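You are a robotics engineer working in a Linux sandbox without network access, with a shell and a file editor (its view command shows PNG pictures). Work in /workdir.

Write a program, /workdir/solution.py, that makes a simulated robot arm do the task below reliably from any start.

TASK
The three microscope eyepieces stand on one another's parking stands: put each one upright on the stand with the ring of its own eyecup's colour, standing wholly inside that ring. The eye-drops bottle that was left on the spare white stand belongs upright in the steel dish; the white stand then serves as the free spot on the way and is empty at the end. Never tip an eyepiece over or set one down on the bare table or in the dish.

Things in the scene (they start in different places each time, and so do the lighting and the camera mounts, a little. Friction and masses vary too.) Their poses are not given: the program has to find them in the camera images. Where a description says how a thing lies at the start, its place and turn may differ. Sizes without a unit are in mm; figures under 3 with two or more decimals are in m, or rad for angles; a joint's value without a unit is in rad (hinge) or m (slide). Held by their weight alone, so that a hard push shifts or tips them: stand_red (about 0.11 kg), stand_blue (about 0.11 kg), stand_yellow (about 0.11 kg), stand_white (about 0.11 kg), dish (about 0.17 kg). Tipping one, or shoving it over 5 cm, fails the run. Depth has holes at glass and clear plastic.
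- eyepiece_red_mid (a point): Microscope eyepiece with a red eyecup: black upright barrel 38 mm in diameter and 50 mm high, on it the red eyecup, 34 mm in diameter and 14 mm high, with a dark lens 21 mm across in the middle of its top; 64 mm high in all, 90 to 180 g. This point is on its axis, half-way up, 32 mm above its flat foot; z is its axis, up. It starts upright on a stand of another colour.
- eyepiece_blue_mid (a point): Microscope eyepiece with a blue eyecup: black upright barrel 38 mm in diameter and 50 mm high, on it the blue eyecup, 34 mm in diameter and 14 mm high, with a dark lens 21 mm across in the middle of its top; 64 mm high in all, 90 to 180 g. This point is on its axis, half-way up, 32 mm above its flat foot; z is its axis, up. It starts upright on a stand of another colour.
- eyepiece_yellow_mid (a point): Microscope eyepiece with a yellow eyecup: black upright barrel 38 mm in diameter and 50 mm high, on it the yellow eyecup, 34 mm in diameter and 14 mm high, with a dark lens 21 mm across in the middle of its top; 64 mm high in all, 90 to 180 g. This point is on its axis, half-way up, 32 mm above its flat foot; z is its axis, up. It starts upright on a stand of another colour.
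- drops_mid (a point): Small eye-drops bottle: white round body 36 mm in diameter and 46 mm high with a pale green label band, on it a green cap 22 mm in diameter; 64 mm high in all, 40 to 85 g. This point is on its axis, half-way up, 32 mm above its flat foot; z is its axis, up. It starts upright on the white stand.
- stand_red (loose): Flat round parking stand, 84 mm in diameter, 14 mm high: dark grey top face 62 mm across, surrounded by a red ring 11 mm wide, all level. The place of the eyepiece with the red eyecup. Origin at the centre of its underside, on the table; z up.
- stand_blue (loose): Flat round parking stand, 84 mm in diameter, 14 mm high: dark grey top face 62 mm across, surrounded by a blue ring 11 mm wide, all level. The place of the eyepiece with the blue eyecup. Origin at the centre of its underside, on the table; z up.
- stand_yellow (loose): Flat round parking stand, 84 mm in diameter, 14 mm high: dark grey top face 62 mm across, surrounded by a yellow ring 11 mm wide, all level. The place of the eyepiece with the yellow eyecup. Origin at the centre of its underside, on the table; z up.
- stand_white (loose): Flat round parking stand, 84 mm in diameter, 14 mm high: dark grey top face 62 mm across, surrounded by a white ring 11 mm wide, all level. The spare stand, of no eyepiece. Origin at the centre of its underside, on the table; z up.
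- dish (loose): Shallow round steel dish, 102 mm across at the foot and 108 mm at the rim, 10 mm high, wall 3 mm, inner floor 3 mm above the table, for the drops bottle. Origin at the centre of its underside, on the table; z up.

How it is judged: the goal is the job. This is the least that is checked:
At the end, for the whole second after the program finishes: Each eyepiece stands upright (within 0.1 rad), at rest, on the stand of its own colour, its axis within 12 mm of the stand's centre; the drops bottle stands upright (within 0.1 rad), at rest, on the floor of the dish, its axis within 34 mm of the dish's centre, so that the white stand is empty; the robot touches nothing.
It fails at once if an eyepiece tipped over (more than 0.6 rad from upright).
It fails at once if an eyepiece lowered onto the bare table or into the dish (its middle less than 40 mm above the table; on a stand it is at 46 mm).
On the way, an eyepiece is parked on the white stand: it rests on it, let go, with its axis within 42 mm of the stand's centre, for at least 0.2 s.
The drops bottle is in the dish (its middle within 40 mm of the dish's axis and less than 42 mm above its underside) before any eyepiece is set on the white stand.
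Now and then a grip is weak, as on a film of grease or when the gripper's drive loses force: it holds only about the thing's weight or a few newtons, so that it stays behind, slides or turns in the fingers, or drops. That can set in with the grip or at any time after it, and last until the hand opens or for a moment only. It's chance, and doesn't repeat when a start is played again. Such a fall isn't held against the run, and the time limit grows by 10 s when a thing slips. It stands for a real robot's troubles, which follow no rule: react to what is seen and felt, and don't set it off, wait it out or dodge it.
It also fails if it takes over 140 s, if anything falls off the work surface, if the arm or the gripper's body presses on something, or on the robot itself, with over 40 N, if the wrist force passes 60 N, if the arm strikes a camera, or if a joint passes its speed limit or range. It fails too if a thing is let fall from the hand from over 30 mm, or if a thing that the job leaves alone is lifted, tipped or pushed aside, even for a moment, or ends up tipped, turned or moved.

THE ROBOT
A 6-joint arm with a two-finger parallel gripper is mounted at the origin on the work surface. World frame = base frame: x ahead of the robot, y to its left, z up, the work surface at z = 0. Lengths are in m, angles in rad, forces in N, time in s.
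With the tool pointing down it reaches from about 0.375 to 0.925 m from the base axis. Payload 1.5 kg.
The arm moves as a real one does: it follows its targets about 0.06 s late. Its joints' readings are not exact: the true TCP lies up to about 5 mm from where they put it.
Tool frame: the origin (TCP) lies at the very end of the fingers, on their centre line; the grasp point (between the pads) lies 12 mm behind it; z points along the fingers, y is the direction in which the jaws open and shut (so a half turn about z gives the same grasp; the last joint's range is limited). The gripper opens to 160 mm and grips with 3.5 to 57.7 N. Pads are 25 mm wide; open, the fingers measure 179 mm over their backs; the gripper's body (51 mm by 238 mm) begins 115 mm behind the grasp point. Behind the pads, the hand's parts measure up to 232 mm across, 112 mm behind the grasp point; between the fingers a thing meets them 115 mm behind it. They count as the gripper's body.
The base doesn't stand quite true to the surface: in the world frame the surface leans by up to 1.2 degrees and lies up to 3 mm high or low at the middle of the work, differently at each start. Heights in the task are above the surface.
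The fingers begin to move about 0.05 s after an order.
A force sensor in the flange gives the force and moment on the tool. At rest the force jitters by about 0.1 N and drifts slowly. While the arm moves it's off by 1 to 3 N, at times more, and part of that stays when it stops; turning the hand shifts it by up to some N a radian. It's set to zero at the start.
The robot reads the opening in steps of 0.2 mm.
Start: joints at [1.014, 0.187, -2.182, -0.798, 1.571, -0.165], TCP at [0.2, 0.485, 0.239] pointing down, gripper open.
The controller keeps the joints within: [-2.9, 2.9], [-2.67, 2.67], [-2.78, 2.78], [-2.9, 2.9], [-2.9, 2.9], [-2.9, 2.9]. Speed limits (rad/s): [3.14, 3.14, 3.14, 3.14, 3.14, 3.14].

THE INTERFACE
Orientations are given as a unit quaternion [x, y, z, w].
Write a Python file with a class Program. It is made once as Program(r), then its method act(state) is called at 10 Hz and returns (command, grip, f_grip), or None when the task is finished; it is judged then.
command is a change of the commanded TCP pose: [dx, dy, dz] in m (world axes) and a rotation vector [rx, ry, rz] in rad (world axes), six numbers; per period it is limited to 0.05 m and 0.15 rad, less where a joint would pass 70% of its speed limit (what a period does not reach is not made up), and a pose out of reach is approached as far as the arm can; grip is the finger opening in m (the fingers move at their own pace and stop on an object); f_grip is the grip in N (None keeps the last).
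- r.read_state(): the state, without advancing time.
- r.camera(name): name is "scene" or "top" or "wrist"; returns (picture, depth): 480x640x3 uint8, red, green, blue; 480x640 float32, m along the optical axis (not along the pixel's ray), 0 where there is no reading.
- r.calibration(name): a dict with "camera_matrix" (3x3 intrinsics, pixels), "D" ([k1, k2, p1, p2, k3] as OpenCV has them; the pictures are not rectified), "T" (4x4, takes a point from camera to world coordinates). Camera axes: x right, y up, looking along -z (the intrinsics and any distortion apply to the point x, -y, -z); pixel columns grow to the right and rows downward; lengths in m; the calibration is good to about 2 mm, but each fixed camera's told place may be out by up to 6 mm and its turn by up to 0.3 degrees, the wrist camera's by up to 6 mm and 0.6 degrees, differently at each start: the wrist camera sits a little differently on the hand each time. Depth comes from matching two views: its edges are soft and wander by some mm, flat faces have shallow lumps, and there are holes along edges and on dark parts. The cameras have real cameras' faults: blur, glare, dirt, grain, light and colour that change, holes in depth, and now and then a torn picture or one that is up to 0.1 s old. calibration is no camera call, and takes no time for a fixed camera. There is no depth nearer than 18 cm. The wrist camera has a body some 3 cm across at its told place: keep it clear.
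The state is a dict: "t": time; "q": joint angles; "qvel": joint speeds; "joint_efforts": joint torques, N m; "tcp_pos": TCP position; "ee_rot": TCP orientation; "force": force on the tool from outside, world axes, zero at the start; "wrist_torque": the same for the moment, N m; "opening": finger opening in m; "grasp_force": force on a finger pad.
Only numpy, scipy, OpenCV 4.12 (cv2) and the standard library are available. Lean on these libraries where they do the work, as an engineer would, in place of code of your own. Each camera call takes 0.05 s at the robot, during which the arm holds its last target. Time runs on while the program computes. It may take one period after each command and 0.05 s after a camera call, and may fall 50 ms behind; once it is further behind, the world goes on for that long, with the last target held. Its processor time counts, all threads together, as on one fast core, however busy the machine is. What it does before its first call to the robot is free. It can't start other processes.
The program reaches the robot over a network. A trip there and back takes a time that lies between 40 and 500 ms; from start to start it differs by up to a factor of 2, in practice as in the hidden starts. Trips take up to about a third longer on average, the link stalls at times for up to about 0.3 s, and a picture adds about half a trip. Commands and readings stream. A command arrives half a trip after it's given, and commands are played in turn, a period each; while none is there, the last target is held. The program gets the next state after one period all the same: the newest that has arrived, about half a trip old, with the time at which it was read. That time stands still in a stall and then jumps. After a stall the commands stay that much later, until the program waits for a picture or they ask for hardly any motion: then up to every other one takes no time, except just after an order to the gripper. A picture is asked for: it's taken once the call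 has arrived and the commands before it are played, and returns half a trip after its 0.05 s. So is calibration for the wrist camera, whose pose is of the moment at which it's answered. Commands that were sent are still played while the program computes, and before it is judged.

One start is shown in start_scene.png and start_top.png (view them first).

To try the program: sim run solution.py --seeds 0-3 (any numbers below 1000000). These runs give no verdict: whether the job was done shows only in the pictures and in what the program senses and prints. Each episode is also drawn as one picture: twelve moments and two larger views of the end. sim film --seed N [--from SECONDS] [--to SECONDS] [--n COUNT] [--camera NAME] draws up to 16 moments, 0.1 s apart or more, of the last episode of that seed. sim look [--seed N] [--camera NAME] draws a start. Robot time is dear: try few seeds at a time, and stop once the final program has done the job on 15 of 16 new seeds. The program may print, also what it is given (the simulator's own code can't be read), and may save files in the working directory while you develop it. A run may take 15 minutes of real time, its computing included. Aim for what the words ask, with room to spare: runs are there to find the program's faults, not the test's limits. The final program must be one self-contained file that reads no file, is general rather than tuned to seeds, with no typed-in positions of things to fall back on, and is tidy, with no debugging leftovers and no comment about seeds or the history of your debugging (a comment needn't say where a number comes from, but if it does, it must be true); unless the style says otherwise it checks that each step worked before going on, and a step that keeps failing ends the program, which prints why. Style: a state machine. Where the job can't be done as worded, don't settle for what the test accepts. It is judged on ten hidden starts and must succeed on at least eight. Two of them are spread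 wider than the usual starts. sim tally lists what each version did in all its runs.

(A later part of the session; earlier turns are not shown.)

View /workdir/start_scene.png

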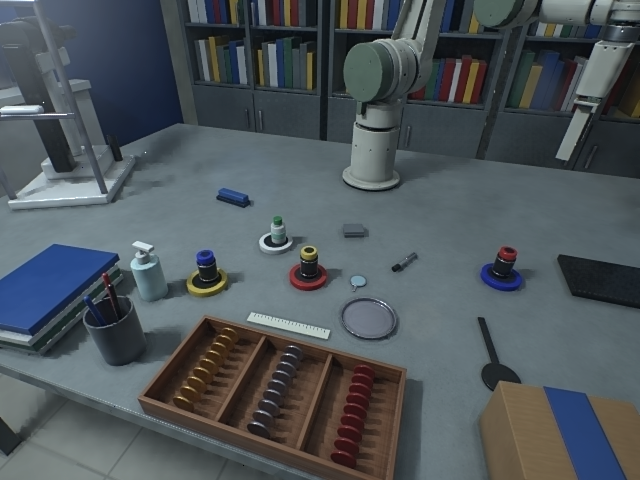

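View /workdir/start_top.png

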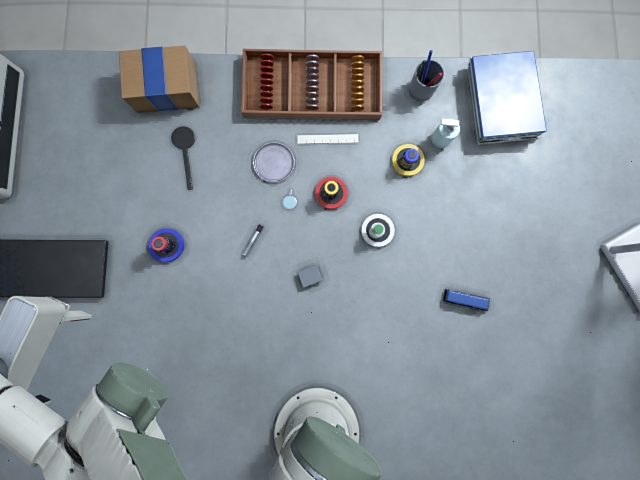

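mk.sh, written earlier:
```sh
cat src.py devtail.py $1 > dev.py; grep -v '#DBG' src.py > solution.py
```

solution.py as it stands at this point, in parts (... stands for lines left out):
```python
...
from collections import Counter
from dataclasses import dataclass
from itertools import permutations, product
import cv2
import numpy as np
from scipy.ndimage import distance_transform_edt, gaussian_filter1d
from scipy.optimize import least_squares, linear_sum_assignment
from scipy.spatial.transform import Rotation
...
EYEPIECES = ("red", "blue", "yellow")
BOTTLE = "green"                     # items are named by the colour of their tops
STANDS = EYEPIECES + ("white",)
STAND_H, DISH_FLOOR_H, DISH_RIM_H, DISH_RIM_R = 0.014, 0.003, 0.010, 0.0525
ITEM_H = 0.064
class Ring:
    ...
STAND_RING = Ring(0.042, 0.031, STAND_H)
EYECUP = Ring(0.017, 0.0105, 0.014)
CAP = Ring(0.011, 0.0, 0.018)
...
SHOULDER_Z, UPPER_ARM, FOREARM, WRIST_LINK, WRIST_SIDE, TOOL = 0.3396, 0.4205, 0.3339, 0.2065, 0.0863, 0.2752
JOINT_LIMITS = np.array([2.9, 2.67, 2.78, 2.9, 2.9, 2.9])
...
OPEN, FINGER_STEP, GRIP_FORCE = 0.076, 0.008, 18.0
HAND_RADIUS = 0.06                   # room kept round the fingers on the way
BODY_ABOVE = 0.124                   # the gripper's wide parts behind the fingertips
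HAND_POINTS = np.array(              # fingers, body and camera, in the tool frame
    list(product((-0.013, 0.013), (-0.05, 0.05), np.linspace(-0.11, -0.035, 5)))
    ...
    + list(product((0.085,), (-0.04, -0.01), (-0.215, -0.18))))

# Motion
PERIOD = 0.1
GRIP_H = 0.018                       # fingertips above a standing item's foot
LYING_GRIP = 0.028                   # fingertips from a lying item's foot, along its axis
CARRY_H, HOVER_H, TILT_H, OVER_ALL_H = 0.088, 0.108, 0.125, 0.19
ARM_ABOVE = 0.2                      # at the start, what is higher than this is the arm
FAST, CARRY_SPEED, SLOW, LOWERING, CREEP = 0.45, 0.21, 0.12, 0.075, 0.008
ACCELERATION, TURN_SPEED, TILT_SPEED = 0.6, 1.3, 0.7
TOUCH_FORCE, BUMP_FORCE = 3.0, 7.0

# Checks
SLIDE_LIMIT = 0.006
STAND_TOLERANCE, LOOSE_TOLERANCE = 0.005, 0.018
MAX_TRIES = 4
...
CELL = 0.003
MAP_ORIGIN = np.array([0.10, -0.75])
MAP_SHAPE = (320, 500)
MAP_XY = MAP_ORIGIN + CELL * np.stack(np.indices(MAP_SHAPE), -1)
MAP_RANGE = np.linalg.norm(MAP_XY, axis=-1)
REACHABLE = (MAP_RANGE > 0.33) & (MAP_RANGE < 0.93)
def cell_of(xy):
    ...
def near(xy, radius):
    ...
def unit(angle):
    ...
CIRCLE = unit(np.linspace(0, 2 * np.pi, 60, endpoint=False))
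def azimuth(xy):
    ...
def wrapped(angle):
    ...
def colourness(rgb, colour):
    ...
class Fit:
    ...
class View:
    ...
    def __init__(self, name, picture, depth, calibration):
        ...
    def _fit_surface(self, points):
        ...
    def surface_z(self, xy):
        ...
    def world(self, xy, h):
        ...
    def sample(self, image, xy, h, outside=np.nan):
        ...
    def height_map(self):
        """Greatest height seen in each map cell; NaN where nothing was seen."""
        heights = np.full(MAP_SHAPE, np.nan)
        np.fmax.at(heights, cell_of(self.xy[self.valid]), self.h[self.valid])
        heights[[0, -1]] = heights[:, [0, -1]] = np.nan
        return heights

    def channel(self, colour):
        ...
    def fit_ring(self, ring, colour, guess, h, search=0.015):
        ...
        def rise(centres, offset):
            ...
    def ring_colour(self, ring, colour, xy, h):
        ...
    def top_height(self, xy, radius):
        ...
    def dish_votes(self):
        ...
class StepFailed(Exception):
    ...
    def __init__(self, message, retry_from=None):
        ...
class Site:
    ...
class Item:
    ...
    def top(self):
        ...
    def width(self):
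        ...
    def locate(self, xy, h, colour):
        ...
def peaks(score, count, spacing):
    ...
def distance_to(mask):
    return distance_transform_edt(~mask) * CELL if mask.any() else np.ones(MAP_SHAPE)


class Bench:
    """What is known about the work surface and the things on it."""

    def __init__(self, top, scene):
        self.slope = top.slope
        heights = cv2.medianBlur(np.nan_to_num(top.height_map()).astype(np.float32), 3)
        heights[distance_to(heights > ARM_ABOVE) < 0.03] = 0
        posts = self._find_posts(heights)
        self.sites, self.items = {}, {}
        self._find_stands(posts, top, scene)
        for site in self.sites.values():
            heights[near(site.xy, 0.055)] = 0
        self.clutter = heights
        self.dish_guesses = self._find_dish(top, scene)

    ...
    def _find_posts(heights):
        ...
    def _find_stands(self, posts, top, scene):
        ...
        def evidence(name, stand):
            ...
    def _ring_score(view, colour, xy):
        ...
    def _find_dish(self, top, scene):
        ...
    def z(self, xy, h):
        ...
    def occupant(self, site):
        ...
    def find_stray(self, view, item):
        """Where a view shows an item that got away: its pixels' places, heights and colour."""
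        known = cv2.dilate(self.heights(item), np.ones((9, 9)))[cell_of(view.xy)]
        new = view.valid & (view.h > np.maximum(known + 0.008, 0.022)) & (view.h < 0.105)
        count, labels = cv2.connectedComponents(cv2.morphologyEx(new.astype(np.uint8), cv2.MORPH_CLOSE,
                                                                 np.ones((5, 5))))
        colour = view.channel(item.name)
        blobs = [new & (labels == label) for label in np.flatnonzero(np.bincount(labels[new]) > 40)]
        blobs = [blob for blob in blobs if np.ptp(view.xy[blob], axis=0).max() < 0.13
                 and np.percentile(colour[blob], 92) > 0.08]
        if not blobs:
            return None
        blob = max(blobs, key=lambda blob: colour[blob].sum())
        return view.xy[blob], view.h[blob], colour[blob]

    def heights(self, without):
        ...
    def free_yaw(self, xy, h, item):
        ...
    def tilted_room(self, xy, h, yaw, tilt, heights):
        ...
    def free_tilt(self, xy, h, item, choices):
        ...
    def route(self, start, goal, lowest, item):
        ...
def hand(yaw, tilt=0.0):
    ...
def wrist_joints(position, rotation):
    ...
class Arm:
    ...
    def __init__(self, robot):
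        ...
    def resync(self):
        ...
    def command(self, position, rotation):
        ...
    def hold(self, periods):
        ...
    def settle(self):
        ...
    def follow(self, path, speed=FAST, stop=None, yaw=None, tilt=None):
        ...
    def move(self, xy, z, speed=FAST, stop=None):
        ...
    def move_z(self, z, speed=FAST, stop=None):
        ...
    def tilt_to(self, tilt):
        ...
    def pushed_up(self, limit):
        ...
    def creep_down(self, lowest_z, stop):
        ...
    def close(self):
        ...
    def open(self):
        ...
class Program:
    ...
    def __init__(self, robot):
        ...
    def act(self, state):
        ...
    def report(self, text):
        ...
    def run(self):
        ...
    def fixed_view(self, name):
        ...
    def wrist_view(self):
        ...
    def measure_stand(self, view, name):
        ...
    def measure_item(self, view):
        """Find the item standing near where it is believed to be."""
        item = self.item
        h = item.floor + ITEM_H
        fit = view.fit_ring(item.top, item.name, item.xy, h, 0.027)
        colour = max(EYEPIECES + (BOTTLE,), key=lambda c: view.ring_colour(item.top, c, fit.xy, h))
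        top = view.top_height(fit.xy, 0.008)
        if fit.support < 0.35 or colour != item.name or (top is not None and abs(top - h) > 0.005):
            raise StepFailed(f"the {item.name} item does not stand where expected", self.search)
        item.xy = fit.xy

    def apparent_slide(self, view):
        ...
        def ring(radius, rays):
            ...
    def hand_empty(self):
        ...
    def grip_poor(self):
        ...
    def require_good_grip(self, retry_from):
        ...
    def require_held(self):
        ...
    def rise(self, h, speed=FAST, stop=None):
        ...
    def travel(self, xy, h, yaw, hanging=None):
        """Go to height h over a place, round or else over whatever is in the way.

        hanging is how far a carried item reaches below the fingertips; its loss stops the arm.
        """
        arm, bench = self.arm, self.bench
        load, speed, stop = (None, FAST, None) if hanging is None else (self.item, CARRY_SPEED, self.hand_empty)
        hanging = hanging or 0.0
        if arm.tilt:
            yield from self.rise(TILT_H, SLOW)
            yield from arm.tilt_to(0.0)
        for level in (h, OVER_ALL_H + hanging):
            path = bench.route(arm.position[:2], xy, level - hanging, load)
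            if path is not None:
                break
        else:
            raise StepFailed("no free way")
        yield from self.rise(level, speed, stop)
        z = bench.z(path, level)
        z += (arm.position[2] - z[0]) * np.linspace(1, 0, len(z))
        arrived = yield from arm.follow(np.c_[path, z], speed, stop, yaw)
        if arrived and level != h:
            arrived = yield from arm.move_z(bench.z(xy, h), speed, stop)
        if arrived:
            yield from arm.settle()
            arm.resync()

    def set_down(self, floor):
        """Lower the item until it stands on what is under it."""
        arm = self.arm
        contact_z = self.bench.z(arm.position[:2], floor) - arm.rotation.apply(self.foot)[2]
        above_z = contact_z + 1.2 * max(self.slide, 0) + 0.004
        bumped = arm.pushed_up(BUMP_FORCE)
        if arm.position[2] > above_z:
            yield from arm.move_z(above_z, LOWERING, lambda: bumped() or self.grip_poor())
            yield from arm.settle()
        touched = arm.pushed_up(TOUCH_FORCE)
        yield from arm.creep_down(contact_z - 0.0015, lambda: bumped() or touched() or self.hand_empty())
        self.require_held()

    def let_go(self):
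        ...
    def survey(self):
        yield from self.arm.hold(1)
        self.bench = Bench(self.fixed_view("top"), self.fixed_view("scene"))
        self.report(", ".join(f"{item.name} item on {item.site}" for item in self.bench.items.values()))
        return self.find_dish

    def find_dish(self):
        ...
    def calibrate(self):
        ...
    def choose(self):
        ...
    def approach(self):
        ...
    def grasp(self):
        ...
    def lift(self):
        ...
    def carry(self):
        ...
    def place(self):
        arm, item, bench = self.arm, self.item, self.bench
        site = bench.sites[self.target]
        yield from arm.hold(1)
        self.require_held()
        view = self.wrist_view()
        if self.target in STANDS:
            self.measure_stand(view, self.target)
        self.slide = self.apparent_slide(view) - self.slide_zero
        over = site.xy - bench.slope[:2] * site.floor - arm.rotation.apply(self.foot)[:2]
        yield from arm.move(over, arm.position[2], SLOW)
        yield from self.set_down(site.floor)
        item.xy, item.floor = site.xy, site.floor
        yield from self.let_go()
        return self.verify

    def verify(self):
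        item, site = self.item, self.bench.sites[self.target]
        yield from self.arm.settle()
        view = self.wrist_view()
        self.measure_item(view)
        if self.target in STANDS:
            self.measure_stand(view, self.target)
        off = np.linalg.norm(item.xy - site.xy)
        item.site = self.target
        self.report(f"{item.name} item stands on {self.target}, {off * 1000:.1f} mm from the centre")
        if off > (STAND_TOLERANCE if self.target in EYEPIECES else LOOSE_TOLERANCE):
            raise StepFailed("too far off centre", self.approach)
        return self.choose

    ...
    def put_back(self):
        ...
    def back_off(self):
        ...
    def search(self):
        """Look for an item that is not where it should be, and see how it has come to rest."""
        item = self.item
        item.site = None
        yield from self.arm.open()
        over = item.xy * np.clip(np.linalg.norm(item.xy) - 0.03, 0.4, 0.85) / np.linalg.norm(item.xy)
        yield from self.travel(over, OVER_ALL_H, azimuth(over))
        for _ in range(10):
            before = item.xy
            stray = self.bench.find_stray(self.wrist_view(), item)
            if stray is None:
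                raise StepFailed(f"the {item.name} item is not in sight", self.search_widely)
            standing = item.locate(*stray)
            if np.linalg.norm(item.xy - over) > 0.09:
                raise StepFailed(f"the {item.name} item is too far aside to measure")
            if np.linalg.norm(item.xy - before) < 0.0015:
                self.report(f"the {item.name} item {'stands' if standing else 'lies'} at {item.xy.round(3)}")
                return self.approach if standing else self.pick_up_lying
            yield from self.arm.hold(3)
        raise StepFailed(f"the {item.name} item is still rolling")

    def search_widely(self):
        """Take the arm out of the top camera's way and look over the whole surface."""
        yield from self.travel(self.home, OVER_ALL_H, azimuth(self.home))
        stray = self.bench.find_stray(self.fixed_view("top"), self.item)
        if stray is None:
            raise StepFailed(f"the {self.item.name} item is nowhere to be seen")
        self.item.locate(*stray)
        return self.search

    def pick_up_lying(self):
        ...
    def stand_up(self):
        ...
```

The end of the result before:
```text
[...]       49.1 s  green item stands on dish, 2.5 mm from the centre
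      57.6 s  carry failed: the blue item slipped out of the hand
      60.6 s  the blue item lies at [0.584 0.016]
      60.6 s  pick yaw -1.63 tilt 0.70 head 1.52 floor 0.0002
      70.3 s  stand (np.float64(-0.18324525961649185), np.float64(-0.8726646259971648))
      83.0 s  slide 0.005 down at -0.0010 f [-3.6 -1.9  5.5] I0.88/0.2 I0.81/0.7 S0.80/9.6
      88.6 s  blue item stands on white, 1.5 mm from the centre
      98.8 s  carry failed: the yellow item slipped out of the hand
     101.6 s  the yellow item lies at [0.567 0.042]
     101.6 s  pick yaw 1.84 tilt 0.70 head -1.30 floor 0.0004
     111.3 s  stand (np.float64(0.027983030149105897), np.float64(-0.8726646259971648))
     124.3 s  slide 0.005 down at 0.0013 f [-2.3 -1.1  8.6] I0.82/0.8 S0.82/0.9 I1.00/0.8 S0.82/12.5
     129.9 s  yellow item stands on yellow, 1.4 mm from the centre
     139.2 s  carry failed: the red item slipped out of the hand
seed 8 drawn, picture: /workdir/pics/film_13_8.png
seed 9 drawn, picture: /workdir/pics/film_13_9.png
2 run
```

```bash
cd /workdir; sim film --seed 8 --from 58 --to 89 --n 16; ls pics
```

View /workdir/pics/film_13_9.png

```text
picture: /workdir/pics/part_1_8.png
film_10_7.png
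film_10_8.png
film_11_1.png
film_13_8.png
film_13_9.png
film_2_1.png
film_2_2.png
film_4_1.png
film_4_2.png
film_8_3.png
film_8_4.png
film_8_5.png
film_8_6.png
look_1.png
look_2.png
look_3.png
look_4.png
look_5.png
look_6.png
look_7.png
part_0_7.png
part_1_8.png
```

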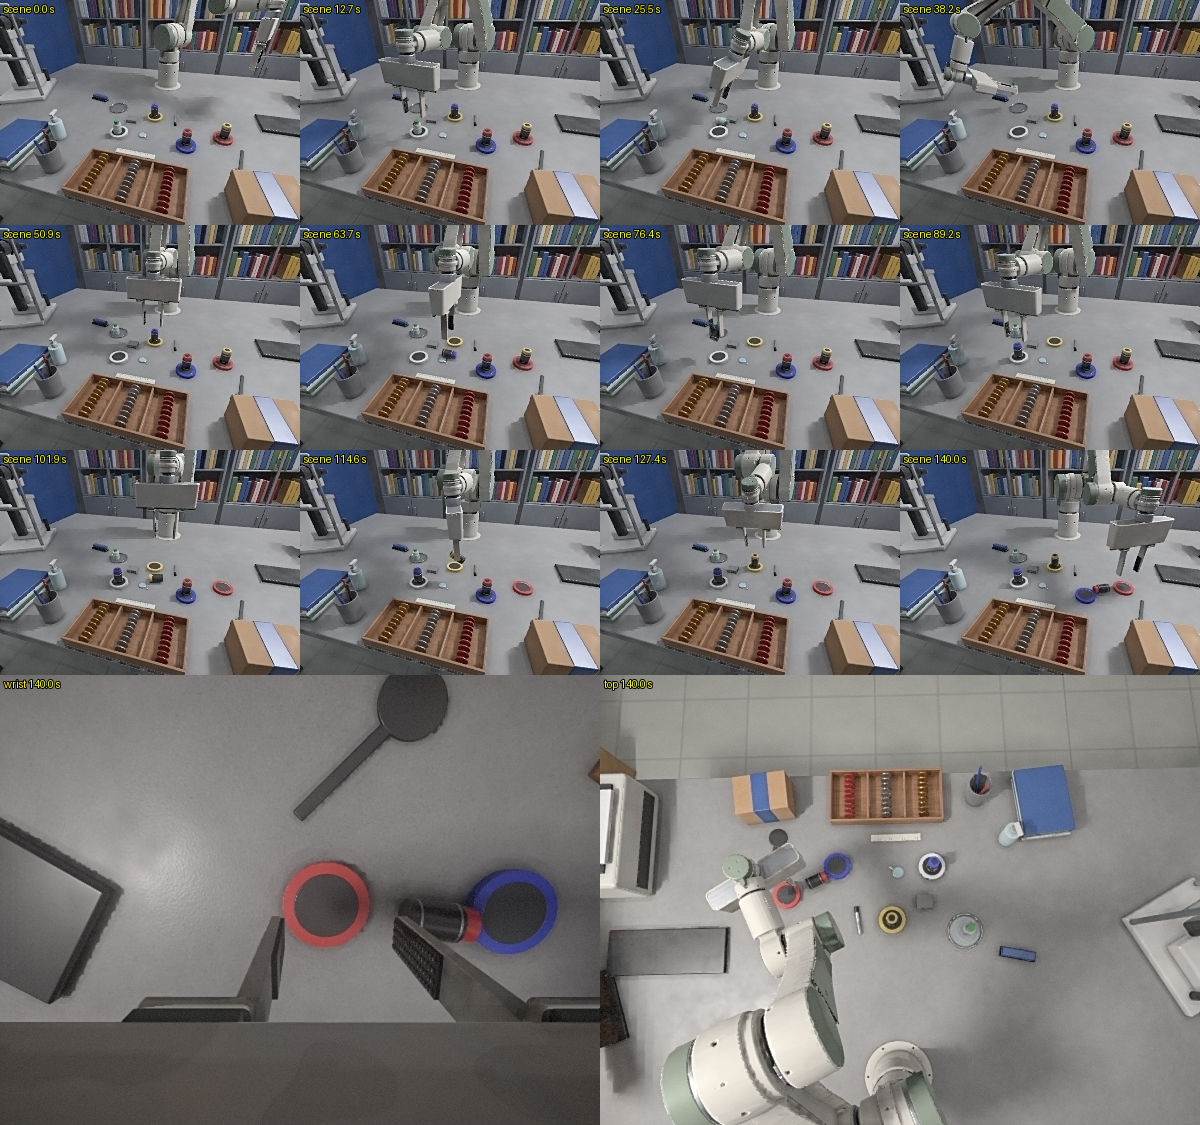

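```bash
cd /workdir; python3 - <<'E'
s=open('src.py').read()
def rep(a,b):
    global s
    assert s.count(a)==1,(s.count(a),a)
    s=s.replace(a,b)
def between(a,b,new):
    global s
    i=s.index(a); j=s.index(b,i) if b else len(s)
    s=s[:i]+new+s[j:]
rep("def __init__(self, top, scene):","def __init__(self, top, scene, hand_xy):")
rep('''        heights[distance_to(heights > ARM_ABOVE) < 0.03] = 0
''','''        by_arm = near(hand_xy / 2, np.linalg.norm(hand_xy) / 2 + 0.2)
        heights[distance_to(by_arm & (heights > ARM_ABOVE)) < 0.03] = 0
''')
rep('''        self.clutter = heights
''','''        heights[[0, -1]] = heights[:, [0, -1]] = 1.0     # what is off the map counts as blocked
        self.clutter = heights
''')
rep("# at the start, what is higher than this is the arm","# in the first pictures the arm's parts are higher than this")
rep('self.fixed_view("scene"))','self.fixed_view("scene"), self.home)')
between("        count, labels = cv2.connectedC","        colour = view.channel(item.name)",'''        solid = cv2.morphologyEx(new.astype(np.uint8), cv2.MORPH_CLOSE, np.ones((3, 3)))
        solid = cv2.morphologyEx(solid, cv2.MORPH_OPEN, np.ones((7, 7)))
        labels = cv2.connectedComponents(solid)[1]
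        new &= solid > 0
''')
rep("np.bincount(labels[new]) > 40)","np.bincount(labels[new]) > 80)")
between("        over = item.xy * np.clip","    def search_widely",'''        for _ in range(10):
            before, distance = item.xy, np.linalg.norm(item.xy)
            over = item.xy * np.clip(distance - 0.06, 0.4, 0.85) / distance    # clear of the fingers in the picture
            if self.arm.position[2] < self.bench.z(over, OVER_ALL_H) - 0.02 \\
                    or np.linalg.norm(over - self.arm.position[:2]) > 0.02:
                yield from self.travel(over, OVER_ALL_H, azimuth(over))
            else:
                yield from self.arm.hold(2)
            stray = self.bench.find_stray(self.wrist_view(), item)
            if stray is None:
                raise StepFailed(f"the {item.name} item is not in sight", self.search_widely)
            standing = item.locate(*stray)
            if np.linalg.norm(item.xy - before) < 0.002:
                self.report(f"the {item.name} item {'stands' if standing else 'lies'} at {item.xy.round(3)}")
                return self.approach if standing else self.pick_up_lying
        raise StepFailed(f"the {item.name} item is still rolling")

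''')
between("        above_z = contact_z","            yield from arm.settle()",'''        opening, poor = arm.state["opening"], self.grip_poor()
        by_its_top = opening < self.item.width - 0.002
        above_z = contact_z + 1.2 * (ITEM_H - GRIP_H if by_its_top else max(self.slide, 0)) + 0.004
        bumped = arm.pushed_up(BUMP_FORCE)

        def changed():
            return bumped() or self.grip_poor() != poor or abs(arm.state["opening"] - opening) > 0.002

        if arm.position[2] > above_z:
            yield from arm.move_z(above_z, LOWERING, changed)
''')
rep('''        if self.target in STANDS:
            self.measure_stand(view, self.target)
        self.slide =''','''        if self.target in STANDS:
            try:
                self.measure_stand(view, self.target)
            except StepFailed as failure:
                self.report(f"{failure}: going by where it was measured before")
        self.slide =''')
open('src.py','w').write(s)
E
cat > t5.py <<'E'
import pickle,glob,time
import src
from src import *
np.set_printoptions(precision=2,suppress=True,linewidth=200)
op=src.peaks
def pk(score,c,sp):
    p=op(score,c,sp); print('  peaks',np.array([score[cell_of(x)] for x in p])*10); return p
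src.peaks=pk
for f in sorted(glob.glob('data/r*')):
    shots,log=pickle.load(open(f,'rb'))
    V=[View(n,np.median([s[1] for s in shots[k:k+3]],0),shots[k][2],shots[k][3]) for n,k in(('top',0),('scene',3))]
    print(f);b=Bench(*V,np.array([.197,.48]))
    src.peaks=op;P=b._find_posts(cv2.medianBlur(np.nan_to_num(V[0].height_map()).astype(np.float32),3));src.peaks=pk
    S=np.array([[(lambda F:F.support*b._ring_score(V[0],c,F.xy))(V[0].fit_ring(STAND_RING,c,p,.014)) for p in P] for c in STANDS]);print('  ',np.sort(S,1)[:,-2:].ravel(), np.array(P)[4:].ravel())
cv2.imwrite('a.png',cv2.applyColorMap(np.clip(b.clutter/.2*255,0,255).astype(np.uint8),cv2.COLORMAP_JET))
E
python3 t5.py; sh mk.sh; sim run dev.py --seeds 10-13
```

View /workdir/a.png

```text
data/r224961_3435.pkl
  peaks [0.54 0.52 0.52 0.48 0.05 0.05 0.03]
  peaks [10.65  5.23  4.1   3.94]
   [0.01 0.48 0.   0.58 0.01 0.55 0.03 0.59] [ 0.31 -0.41  0.34 -0.35  0.72 -0.4 ]
data/r225041_3436.pkl
  peaks [0.55 0.52 0.5  0.36 0.04 0.01 0.  ]
  peaks [12.79  4.46  4.19  4.01]
   [0.01 0.54 0.01 0.66 0.01 0.67 0.05 0.67] [ 0.29 -0.42  0.74 -0.54  0.45 -0.17]
data/r225249_6608.pkl
  peaks [0.54 0.54 0.5  0.43 0.05 0.01 0.01]
  peaks [13.54  5.39  4.49  4.22]
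   [0.01 0.59 0.01 0.53 0.   0.62 0.06 0.5 ] [ 0.34 -0.38  0.71 -0.42  0.29 -0.43]
data/r225252_6606.pkl
  peaks [0.52 0.51 0.48 0.37 0.07 0.03 0.02]
  peaks [11.44  4.34  4.08  3.52]
   [0.01 0.71 0.   0.53 0.08 0.26 0.04 0.43] [ 0.26 -0.34  0.73 -0.54  0.72 -0.42]
data/r225252_6610.pkl
  peaks [0.53 0.53 0.5  0.47 0.05 0.01 0.  ]
  peaks [14.59  4.43  4.34  4.25]
   [0.01 0.71 0.01 0.44 0.01 0.59 0.04 0.54] [ 0.31 -0.43  0.63 -0.26  0.74 -0.55]
data/r225256_6607.pkl
  peaks [0.55 0.52 0.51 0.47 0.05 0.04 0.02]
  peaks [13.18  4.04  3.65  3.54]
   [0.   0.68 0.01 0.38 0.01 0.58 0.06 0.69] [ 0.42 -0.43  0.74 -0.54  0.72 -0.42]
data/r225331_14871.pkl
  peaks [0.54 0.52 0.5  0.39 0.07 0.04 0.03]
  peaks [14.09  4.45  4.27  3.98]
   [0.01 0.49 0.01 0.63 0.01 0.47 0.05 0.66] [ 0.34 -0.4   0.79  0.46  0.72 -0.41]
data/r225334_14873.pkl
  peaks [0.54 0.54 0.51 0.42 0.08 0.07 0.03]
  peaks [11.97  5.02  4.07  3.88]
   [0.01 0.65 0.01 0.67 0.01 0.49 0.03 0.68] [ 0.25 -0.39  0.73 -0.55  0.72 -0.42]
seed 10: stopped at 91.84 s: the program stopped with an error, or used up its computing time (91.84 s, 1.83 s of it while the program computed)
  peaks (forces smoothed over 0.04 s; joint_speed as a share of its limit): {'wrist_N': 10.95, 'joint_speed': 0.41}
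  printed:
    Traceback (most recent call last):
      File "/workdir/dev.py", line 1015, in act
        pickle.dump((s.spy.shots,s.log),open(tag,'wb'))
        ~~~~~~~~~~~^^^^^^^^^^^^^^^^^^^^^^^^^^^^^^^^^^^^
    OSError: [Errno 27] File too large
       0.1 s  yellow item on red, red item on blue, blue item on yellow, green item on white
       4.4 s  dish votes 0.72 floor 0.0029 [0.589 0.024] [0.595 0.012]
      11.3 s  wrist camera offset [4.1 3.9] mm
      16.1 s  grasp failed: poor grip on the green item (opening 36 mm, force 2 N, slid 0 mm)
      30.3 s  slide -0.001 down at 0.0000 f [-0.   0.8  8. ] S0.95/10.3 S0.96/0.1 S0.96/0.0 S0.97/8.0 S0.97/0.2 S0.97/0.2 I0.57/0.5 S0.97/5.7 I0.90/0.5 S0.97/0.1
      31.9 s  green item stands on dish, 2.2 mm from the centre
      44.3 s  slide 0.000 down at -0.0013 f [2.3 0.5 1. ] I0.77/0.4 I0.84/0.8 S0.83/4.4 S0.61/0.6
      45.7 s  yellow item stands on white, 1.0 mm from the centre
      56.9 s  slide -0.001 down at -0.0014 f [1.5 0.9 1.1] I0.82/0.8 S0.88/0.4 I0.67/0.7 S0.90/6.2 S0.64/0.2
      58.3 s  red item stands on red, 0.6 mm from the centre
      73.6 s  slide 0.000 down at -0.0004 f [0.9 1.  5.8] I0.77/0.8 S0.90/0.8 I0.67/0.7 S0.89/4.2 S0.65/0.3
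      75.1 s  blue item stands on blue, 0.5 mm from the centre
      90.0 s  slide -0.001 down at 0.0001 f [-0.8  0.7 10.5] I0.68/0.7 S0.91/0.7 I0.82/0.9 S0.88/0.1 S0.66/0.3
      91.5 s  yellow item stands on yellow, 1.4 mm from the centre
      91.8 s  done: every eyepiece is on its own stand and the bottle is in the dish
    data/r226211_23700.pkl
seed 11: stopped at 86.60 s: the program stopped with an error, or used up its computing time (86.6 s, 1.87 s of it while the program computed)
  peaks (forces smoothed over 0.04 s; joint_speed as a share of its limit): {'wrist_N': 10.07, 'joint_speed': 0.4}
  printed:
    Traceback (most recent call last):
      File "/workdir/dev.py", line 1015, in act
        pickle.dump((s.spy.shots,s.log),open(tag,'wb'))
        ~~~~~~~~~~~^^^^^^^^^^^^^^^^^^^^^^^^^^^^^^^^^^^^
    OSError: [Errno 27] File too large
       0.1 s  yellow item on red, red item on blue, blue item on yellow, green item on white
       4.5 s  dish votes 0.68 floor 0.0031 [ 0.511 -0.018] [ 0.511 -0.012]
      11.2 s  wrist camera offset [ 5.1 -3.2] mm
      22.6 s  slide 0.000 down at 0.0002 f [-2.2  1.8  7.6] S0.78/11.0 S0.76/0.1 S0.80/0.0 S0.88/8.5 S0.87/0.2 S0.83/0.1 I0.57/-0.4 S0.85/6.1
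      24.3 s  green item stands on dish, 2.8 mm from the centre
      37.8 s  slide 0.000 down at -0.0010 f [-1.1  2.1  2. ] I0.55/-0.4 I0.58/-0.0 S0.78/4.6 S0.62/0.6
      39.4 s  blue item stands on white, 0.7 mm from the centre
      51.8 s  slide 0.000 down at -0.0001 f [-3.2  0.5  8.4] I0.72/0.1 S0.71/0.6 I0.81/0.0 S0.79/3.7 S0.67/0.1
      53.4 s  yellow item stands on yellow, 2.0 mm from the centre
      69.7 s  slide 0.002 down at -0.0000 f [-3.2 -0.1  9.8] I0.65/-0.0 S0.78/0.6 I0.58/0.1 S0.62/7.1 S0.65/0.3
      71.3 s  red item stands on red, 1.8 mm from the centre
      84.6 s  slide -0.001 down at 0.0004 f [-2.5  3.1  9. ] I0.64/0.1 S0.80/0.8 I0.78/0.1 S0.71/0.0 S0.57/0.6
      86.2 s  blue item stands on blue, 1.3 mm from the centre
      86.6 s  done: every eyepiece is on its own stand and the bottle is in the dish
    data/r226204_23699.pkl
seed 12: stopped at 86.14 s: the program stopped with an error, or used up its computing time (86.14 s, 1.99 s of it while the program computed)
  peaks (forces smoothed over 0.04 s; joint_speed as a share of its limit): {'wrist_N': 10.53, 'joint_speed': 0.41}
  printed:
    Traceback (most recent call last):
      File "/workdir/dev.py", line 1015, in act
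        pickle.dump((s.spy.shots,s.log),open(tag,'wb'))
        ~~~~~~~~~~~^^^^^^^^^^^^^^^^^^^^^^^^^^^^^^^^^^^^
    OSError: [Errno 27] File too large
       0.1 s  yellow item on red, red item on blue, blue item on yellow, green item on white
       5.6 s  dish votes 0.61 floor 0.0030 [ 0.481 -0.321] [ 0.469 -0.321]
      11.8 s  wrist camera offset [-0.9  0.6] mm
      26.7 s  slide 0.000 down at 0.0004 f [-1.6  3.2 10.1] S0.87/3.1 S0.89/0.1 S0.90/0.2 S0.90/1.6 S0.91/0.0 S0.90/0.0 I0.78/-0.1 S0.89/1.1
      28.3 s  green item stands on dish, 3.4 mm from the centre
      42.3 s  slide -0.001 down at 0.0001 f [-2.8  1.2  6.4] I0.83/0.1 I0.75/0.4 S0.82/2.2 S0.64/1.0
      43.9 s  red item stands on white, 1.3 mm from the centre
      56.9 s  slide 0.000 down at -0.0006 f [-1.2  2.3  4.7] I0.76/0.4 S0.86/0.6 I0.78/0.3 S0.79/3.7 S0.62/0.7
      58.5 s  blue item stands on blue, 1.6 mm from the centre
      71.0 s  slide 0.000 down at -0.0001 f [-2.8  1.2  7.8] I0.67/0.4 S0.82/0.6 I0.90/0.4 S0.80/4.9 S0.65/0.5
      72.7 s  yellow item stands on yellow, 1.4 mm from the centre
      84.2 s  slide -0.001 down at 0.0008 f [-2.5 -0.2  7.1] I0.85/0.5 S0.92/0.6 I0.75/0.3 S0.85/0.1 S0.65/0.5
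      85.7 s  red item stands on red, 1.2 mm from the centre
      86.1 s  done: every eyepiece is on its own stand and the bottle is in the dish
    data/r226205_23702.pkl
seed 13: stopped at 85.88 s: the program stopped with an error, or used up its computing time (85.88 s, 2.12 s of it while the program computed)
  peaks (forces smoothed over 0.04 s; joint_speed as a share of its limit): {'wrist_N': 14.82, 'joint_speed': 0.58}
  printed:
    Traceback (most recent call last):
      File "/workdir/dev.py", line 1015, in act
        pickle.dump((s.spy.shots,s.log),open(tag,'wb'))
        ~~~~~~~~~~~^^^^^^^^^^^^^^^^^^^^^^^^^^^^^^^^^^^^
    OSError: [Errno 27] File too large
       0.1 s  yellow item on red, red item on blue, blue item on yellow, green item on white
       5.2 s  dish votes 0.68 floor 0.0031 [ 0.4   -0.252] [ 0.4   -0.252]
      10.7 s  wrist camera offset [ 0.2 -4.6] mm
      22.2 s  slide -0.002 down at -0.0003 f [3.1 3.6 9.5] S0.91/10.7 S0.91/0.4 S0.92/0.1 S0.93/6.5 S0.93/0.1 S0.93/0.0 I0.55/0.3 S0.93/4.6
      24.0 s  green item stands on dish, 0.9 mm from the centre
      29.8 s  grasp failed: poor grip on the red item (opening 38 mm, force 4 N, slid 0 mm)
      40.7 s  slide 0.001 down at 0.0001 f [ 0.1  2.5 14.6] I0.82/0.3 I0.87/0.9 S0.78/5.7 I0.92/0.7 S0.80/0.2 S0.65/0.8
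      42.2 s  red item stands on white, 1.1 mm from the centre
      55.1 s  slide 0.000 down at 0.0003 f [0.9 3.  9.1] I0.72/0.8 S0.89/1.2 I0.72/0.9 S0.82/8.0 S0.66/0.7
      56.6 s  blue item stands on blue, 0.7 mm from the centre
      68.8 s  slide 0.001 down at -0.0002 f [-0.2  1.4  7.7] I0.82/0.8 S0.91/0.9 I0.96/0.9 S0.84/8.4 S0.67/0.7
      70.3 s  yellow item stands on yellow, 0.8 mm from the centre
      84.0 s  slide -0.001 down at -0.0004 f [0.1 0.8 4.7] I0.88/0.8 S0.92/0.5 I0.71/0.7 S0.88/0.7 S0.63/0.4
      85.5 s  red item stands on red, 1.0 mm from the centre
      85.9 s  done: every eyepiece is on its own stand and the bottle is in the dish
    data/r226204_23704.pkl
seed 10 drawn, picture: /workdir/pics/film_17_10.png
seed 11 drawn, picture: /workdir/pics/film_17_11.png
seed 12 drawn, picture: /workdir/pics/film_17_12.png
seed 13 drawn, picture: /workdir/pics/film_17_13.png
4 run
```

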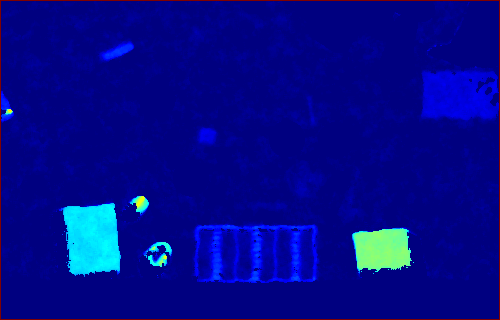

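```bash
cd /workdir; rm data/r2262*; sed -i 's/pickle.dump((s.spy.shots,/pickle.dump((s.spy.shots[:6]+s.spy.shots[6:][-20:],/' devtail.py
python3 - <<'E'
s=open('src.py').read()
def rep(a,b):
    global s
    assert s.count(a)==1,(s.count(a),a)
    s=s.replace(a,b)
rep("heights = cv2.medianBlur(np.nan_to_num(top.height_map()).astype(np.float32), 3)","heights = top.height_map()")
rep('''cell; NaN where nothing was seen."""
        heights = np.full(MAP_SHAPE, np.nan)
        np.fmax.at(heights, cell_of(self.xy[self.valid]), self.h[self.valid])
        heights[[0, -1]] = heights[:, [0, -1]] = np.nan
        return heights
''','''cell, with small gaps filled and specks removed."""
        heights = np.full(MAP_SHAPE, -1, np.float32)
        np.maximum.at(heights, cell_of(self.xy[self.valid]), self.h[self.valid].astype(np.float32))
        heights[[0, -1]] = heights[:, [0, -1]] = -1
        heights = np.where(heights > -1, heights, cv2.dilate(heights, np.ones((3, 3))))
        return cv2.medianBlur(np.maximum(heights, 0), 3)
''')
rep("fit.support < 0.35 or","fit.support < 0.25 or")
open('src.py','w').write(s)
E
sed -i 's/cv2.medianBlur(np.nan_to_num(V\[0\].height_map()).astype(np.float32),3)/V[0].height_map()/' t5.py; python3 t5.py
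cat > weak.py <<'E'
_Q=Program
class Program(_Q):
    done=(); k=None
    def carry(s):
        key=(s.item.name,s.target)
        if key not in s.done:
            s.done+=(key,); site=s.bench.sites[s.target]; n=len(s.done)
            if n==1:
                path=s.bench.route(s.arm.position[:2],site.xy,.07,s.item); H=distance_to(s.bench.heights(s.item)>.006)
                xy=path[H[cell_of(path)].argmax()]; s.item.site=None
                yield from s.travel(xy,CARRY_H,azimuth(xy),hanging=GRIP_H); s.wrist_view()
                yield from s.set_down(0.0); yield from s.let_go()
                s.item.xy=np.array([.45,-.4*np.sign(xy[1])])
                raise StepFailed('TEST left on table',s.search)
            s.k=8
        return (yield from _Q.carry(s))
    def act(s,st):
        c=_Q.act(s,st)
        if c is not None and s.k is not None:
            s.k-=1
            if c[1]>0: s.k=None
            elif s.k<=0:
                c=(c[0],c[1],3.5)
                if len(s.done)%2 and s.k==0: c=(c[0],st['opening']+0.0005,3.5)
        return c
E
sh mk.sh weak.py; sim run dev.py --seeds 14-15
```

```text
data/r224961_3435.pkl
  peaks [0.52 0.52 0.51 0.48 0.08 0.04 0.04]
  peaks [10.65  5.23  4.1   3.94]
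   [0.01 0.48 0.   0.58 0.01 0.55 0.04 0.59] [ 0.24  0.58  0.33 -0.35  0.31 -0.42]
data/r225041_3436.pkl
  peaks [0.54 0.5  0.49 0.36 0.04]
  peaks [12.79  4.46  4.19  4.01]
   [0.01 0.54 0.01 0.66 0.01 0.67 0.05 0.67] [ 0.29 -0.42]
data/r225249_6608.pkl
  peaks [0.53 0.53 0.49 0.44 0.05 0.03 0.02]
  peaks [13.54  5.39  4.49  4.22]
   [0.01 0.59 0.01 0.53 0.   0.62 0.06 0.5 ] [ 0.35 -0.38  0.43 -0.73  0.29 -0.42]
data/r225252_6606.pkl
  peaks [0.51 0.51 0.48 0.43 0.06]
  peaks [11.44  4.34  4.08  3.52]
   [0.01 0.71 0.   0.53 0.08 0.26 0.04 0.43] [ 0.26 -0.35]
data/r225252_6610.pkl
  peaks [0.52 0.52 0.5  0.47 0.08 0.06 0.04]
  peaks [14.59  4.43  4.34  4.25]
   [0.01 0.71 0.01 0.44 0.01 0.6  0.03 0.54] [ 0.25  0.56  0.44 -0.73  0.31 -0.44]
data/r225256_6607.pkl
  peaks [0.54 0.51 0.51 0.48 0.04 0.01]
  peaks [13.18  4.04  3.65  3.51]
   [0.   0.68 0.01 0.38 0.01 0.58 0.06 0.69] [ 0.42 -0.43  0.41 -0.5 ]
data/r225331_14871.pkl
  peaks [0.52 0.51 0.49 0.39 0.06 0.02 0.01]
  peaks [14.09  4.45  4.27  3.98]
   [0.01 0.49 0.01 0.63 0.01 0.47 0.05 0.66] [ 0.34 -0.4   0.72 -0.41  0.44 -0.72]
data/r225334_14873.pkl
  peaks [0.54 0.52 0.51 0.43 0.07]
  peaks [11.97  5.02  4.07  3.88]
   [0.01 0.65 0.01 0.67 0.01 0.49 0.03 0.68] [ 0.25 -0.39]
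seed 14: ran (112.11 s, 2.0 s of it while the program computed)
  peaks (forces smoothed over 0.04 s; joint_speed as a share of its limit): {'wrist_N': 6.91, 'joint_speed': 0.41}
  printed:
       0.1 s  yellow item on red, red item on blue, blue item on yellow, green item on white
       4.0 s  dish votes 0.65 floor 0.0030 [0.586 0.219] [0.583 0.222]
      11.1 s  wrist camera offset [ 3.1 -1.4] mm
      22.4 s  slide 0.000 down at -0.0001 f [-1.2  0.8  5.9] S0.82/2.6 S0.82/0.3 S0.81/0.1 S0.92/4.9 S0.91/0.1 S0.92/0.0 I1.00/0.2 S0.92/3.4
      23.8 s  carry failed: TEST left on table
      27.4 s  search failed: the green item is not in sight
      35.5 s  the green item stands at [0.642 0.05 ]
      47.2 s  slide 0.001 down at 0.0004 f [-1.6  0.1  6.5] I0.82/-0.5
      48.9 s  green item stands on dish, 2.6 mm from the centre
      61.1 s  slide 0.000 down at -0.0004 f [-1.1  1.2  4. ] I0.77/0.3 I0.93/0.8 S0.84/2.5 S0.63/0.6
      62.6 s  yellow item stands on white, 2.5 mm from the centre
      77.0 s  slide 0.001 down at -0.0009 f [-0.7  0.2  4.4] I0.92/0.8 S0.83/0.6 I0.99/0.8 S0.76/2.1 S0.69/0.1
      78.5 s  red item stands on red, 1.9 mm from the centre
      93.5 s  slide 0.001 down at -0.0007 f [-1.   0.9  5.3] I0.88/0.8 S0.91/0.6 I0.82/0.8 S0.80/3.7 S0.64/0.2
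      95.0 s  blue item stands on blue, 2.3 mm from the centre
     108.8 s  slide 0.000 down at -0.0008 f [-0.6  0.1  4.6] I0.85/0.9 S0.88/0.6 I0.93/0.8 S0.86/0.2 S0.68/0.2
     110.4 s  yellow item stands on yellow, 1.3 mm from the centre
     110.8 s  done: every eyepiece is on its own stand and the bottle is in the dish
    data/r226353_1739.pkl
seed 15: ran (117.88 s, 2.08 s of it while the program computed)
  peaks (forces smoothed over 0.04 s; joint_speed as a share of its limit): {'wrist_N': 9.8, 'joint_speed': 0.41}
  printed:
       0.1 s  yellow item on red, red item on blue, blue item on yellow, green item on white
       4.1 s  dish votes 0.66 floor 0.0030 [0.547 0.234] [0.547 0.228]
      11.2 s  wrist camera offset [1.6 5.5] mm
      22.4 s  slide 0.000 down at 0.0000 f [-0.6 -2.4  7.6] S0.79/5.5 S0.79/0.1 S0.78/0.0 S0.97/8.0 S0.99/0.0 S0.97/0.0 I0.92/-0.1 S0.99/5.7
      23.9 s  carry failed: TEST left on table
      27.5 s  search failed: the green item is not in sight
      35.7 s  the green item stands at [0.659 0.096]
      48.0 s  slide 0.002 down at 0.0003 f [-1.9 -1.8  9.9] I0.52/-0.5
      49.6 s  green item stands on dish, 2.9 mm from the centre
      65.0 s  slide 0.001 down at -0.0003 f [-0.9 -2.3  7.3] I0.52/0.0 I1.00/0.4 S0.86/3.6 S0.62/0.5
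      66.5 s  yellow item stands on white, 1.6 mm from the centre
      84.4 s  slide 0.001 down at -0.0006 f [-1.1 -0.6  6.4] I0.74/0.5 S0.84/0.5 I0.93/0.5 S0.87/1.9 S0.63/0.2
      86.0 s  red item stands on red, 1.6 mm from the centre
     100.3 s  slide 0.000 down at -0.0004 f [ 0.2 -1.7  6.4] I0.83/0.4 S0.92/0.5 I0.62/0.4 S0.82/1.9 S0.61/0.3
     101.9 s  blue item stands on blue, 1.4 mm from the centre
     114.5 s  slide 0.000 down at -0.0002 f [-0.2 -1.7  6.6] I0.90/0.5 S0.78/0.5 I0.76/0.3 S0.82/0.2 S0.62/0.2
     116.1 s  yellow item stands on yellow, 1.0 mm from the centre
     116.5 s  done: every eyepiece is on its own stand and the bottle is in the dish
    data/r226356_1738.pkl
seed 14 drawn, picture: /workdir/pics/film_19_14.png
seed 15 drawn, picture: /workdir/pics/film_19_15.png
2 run
```

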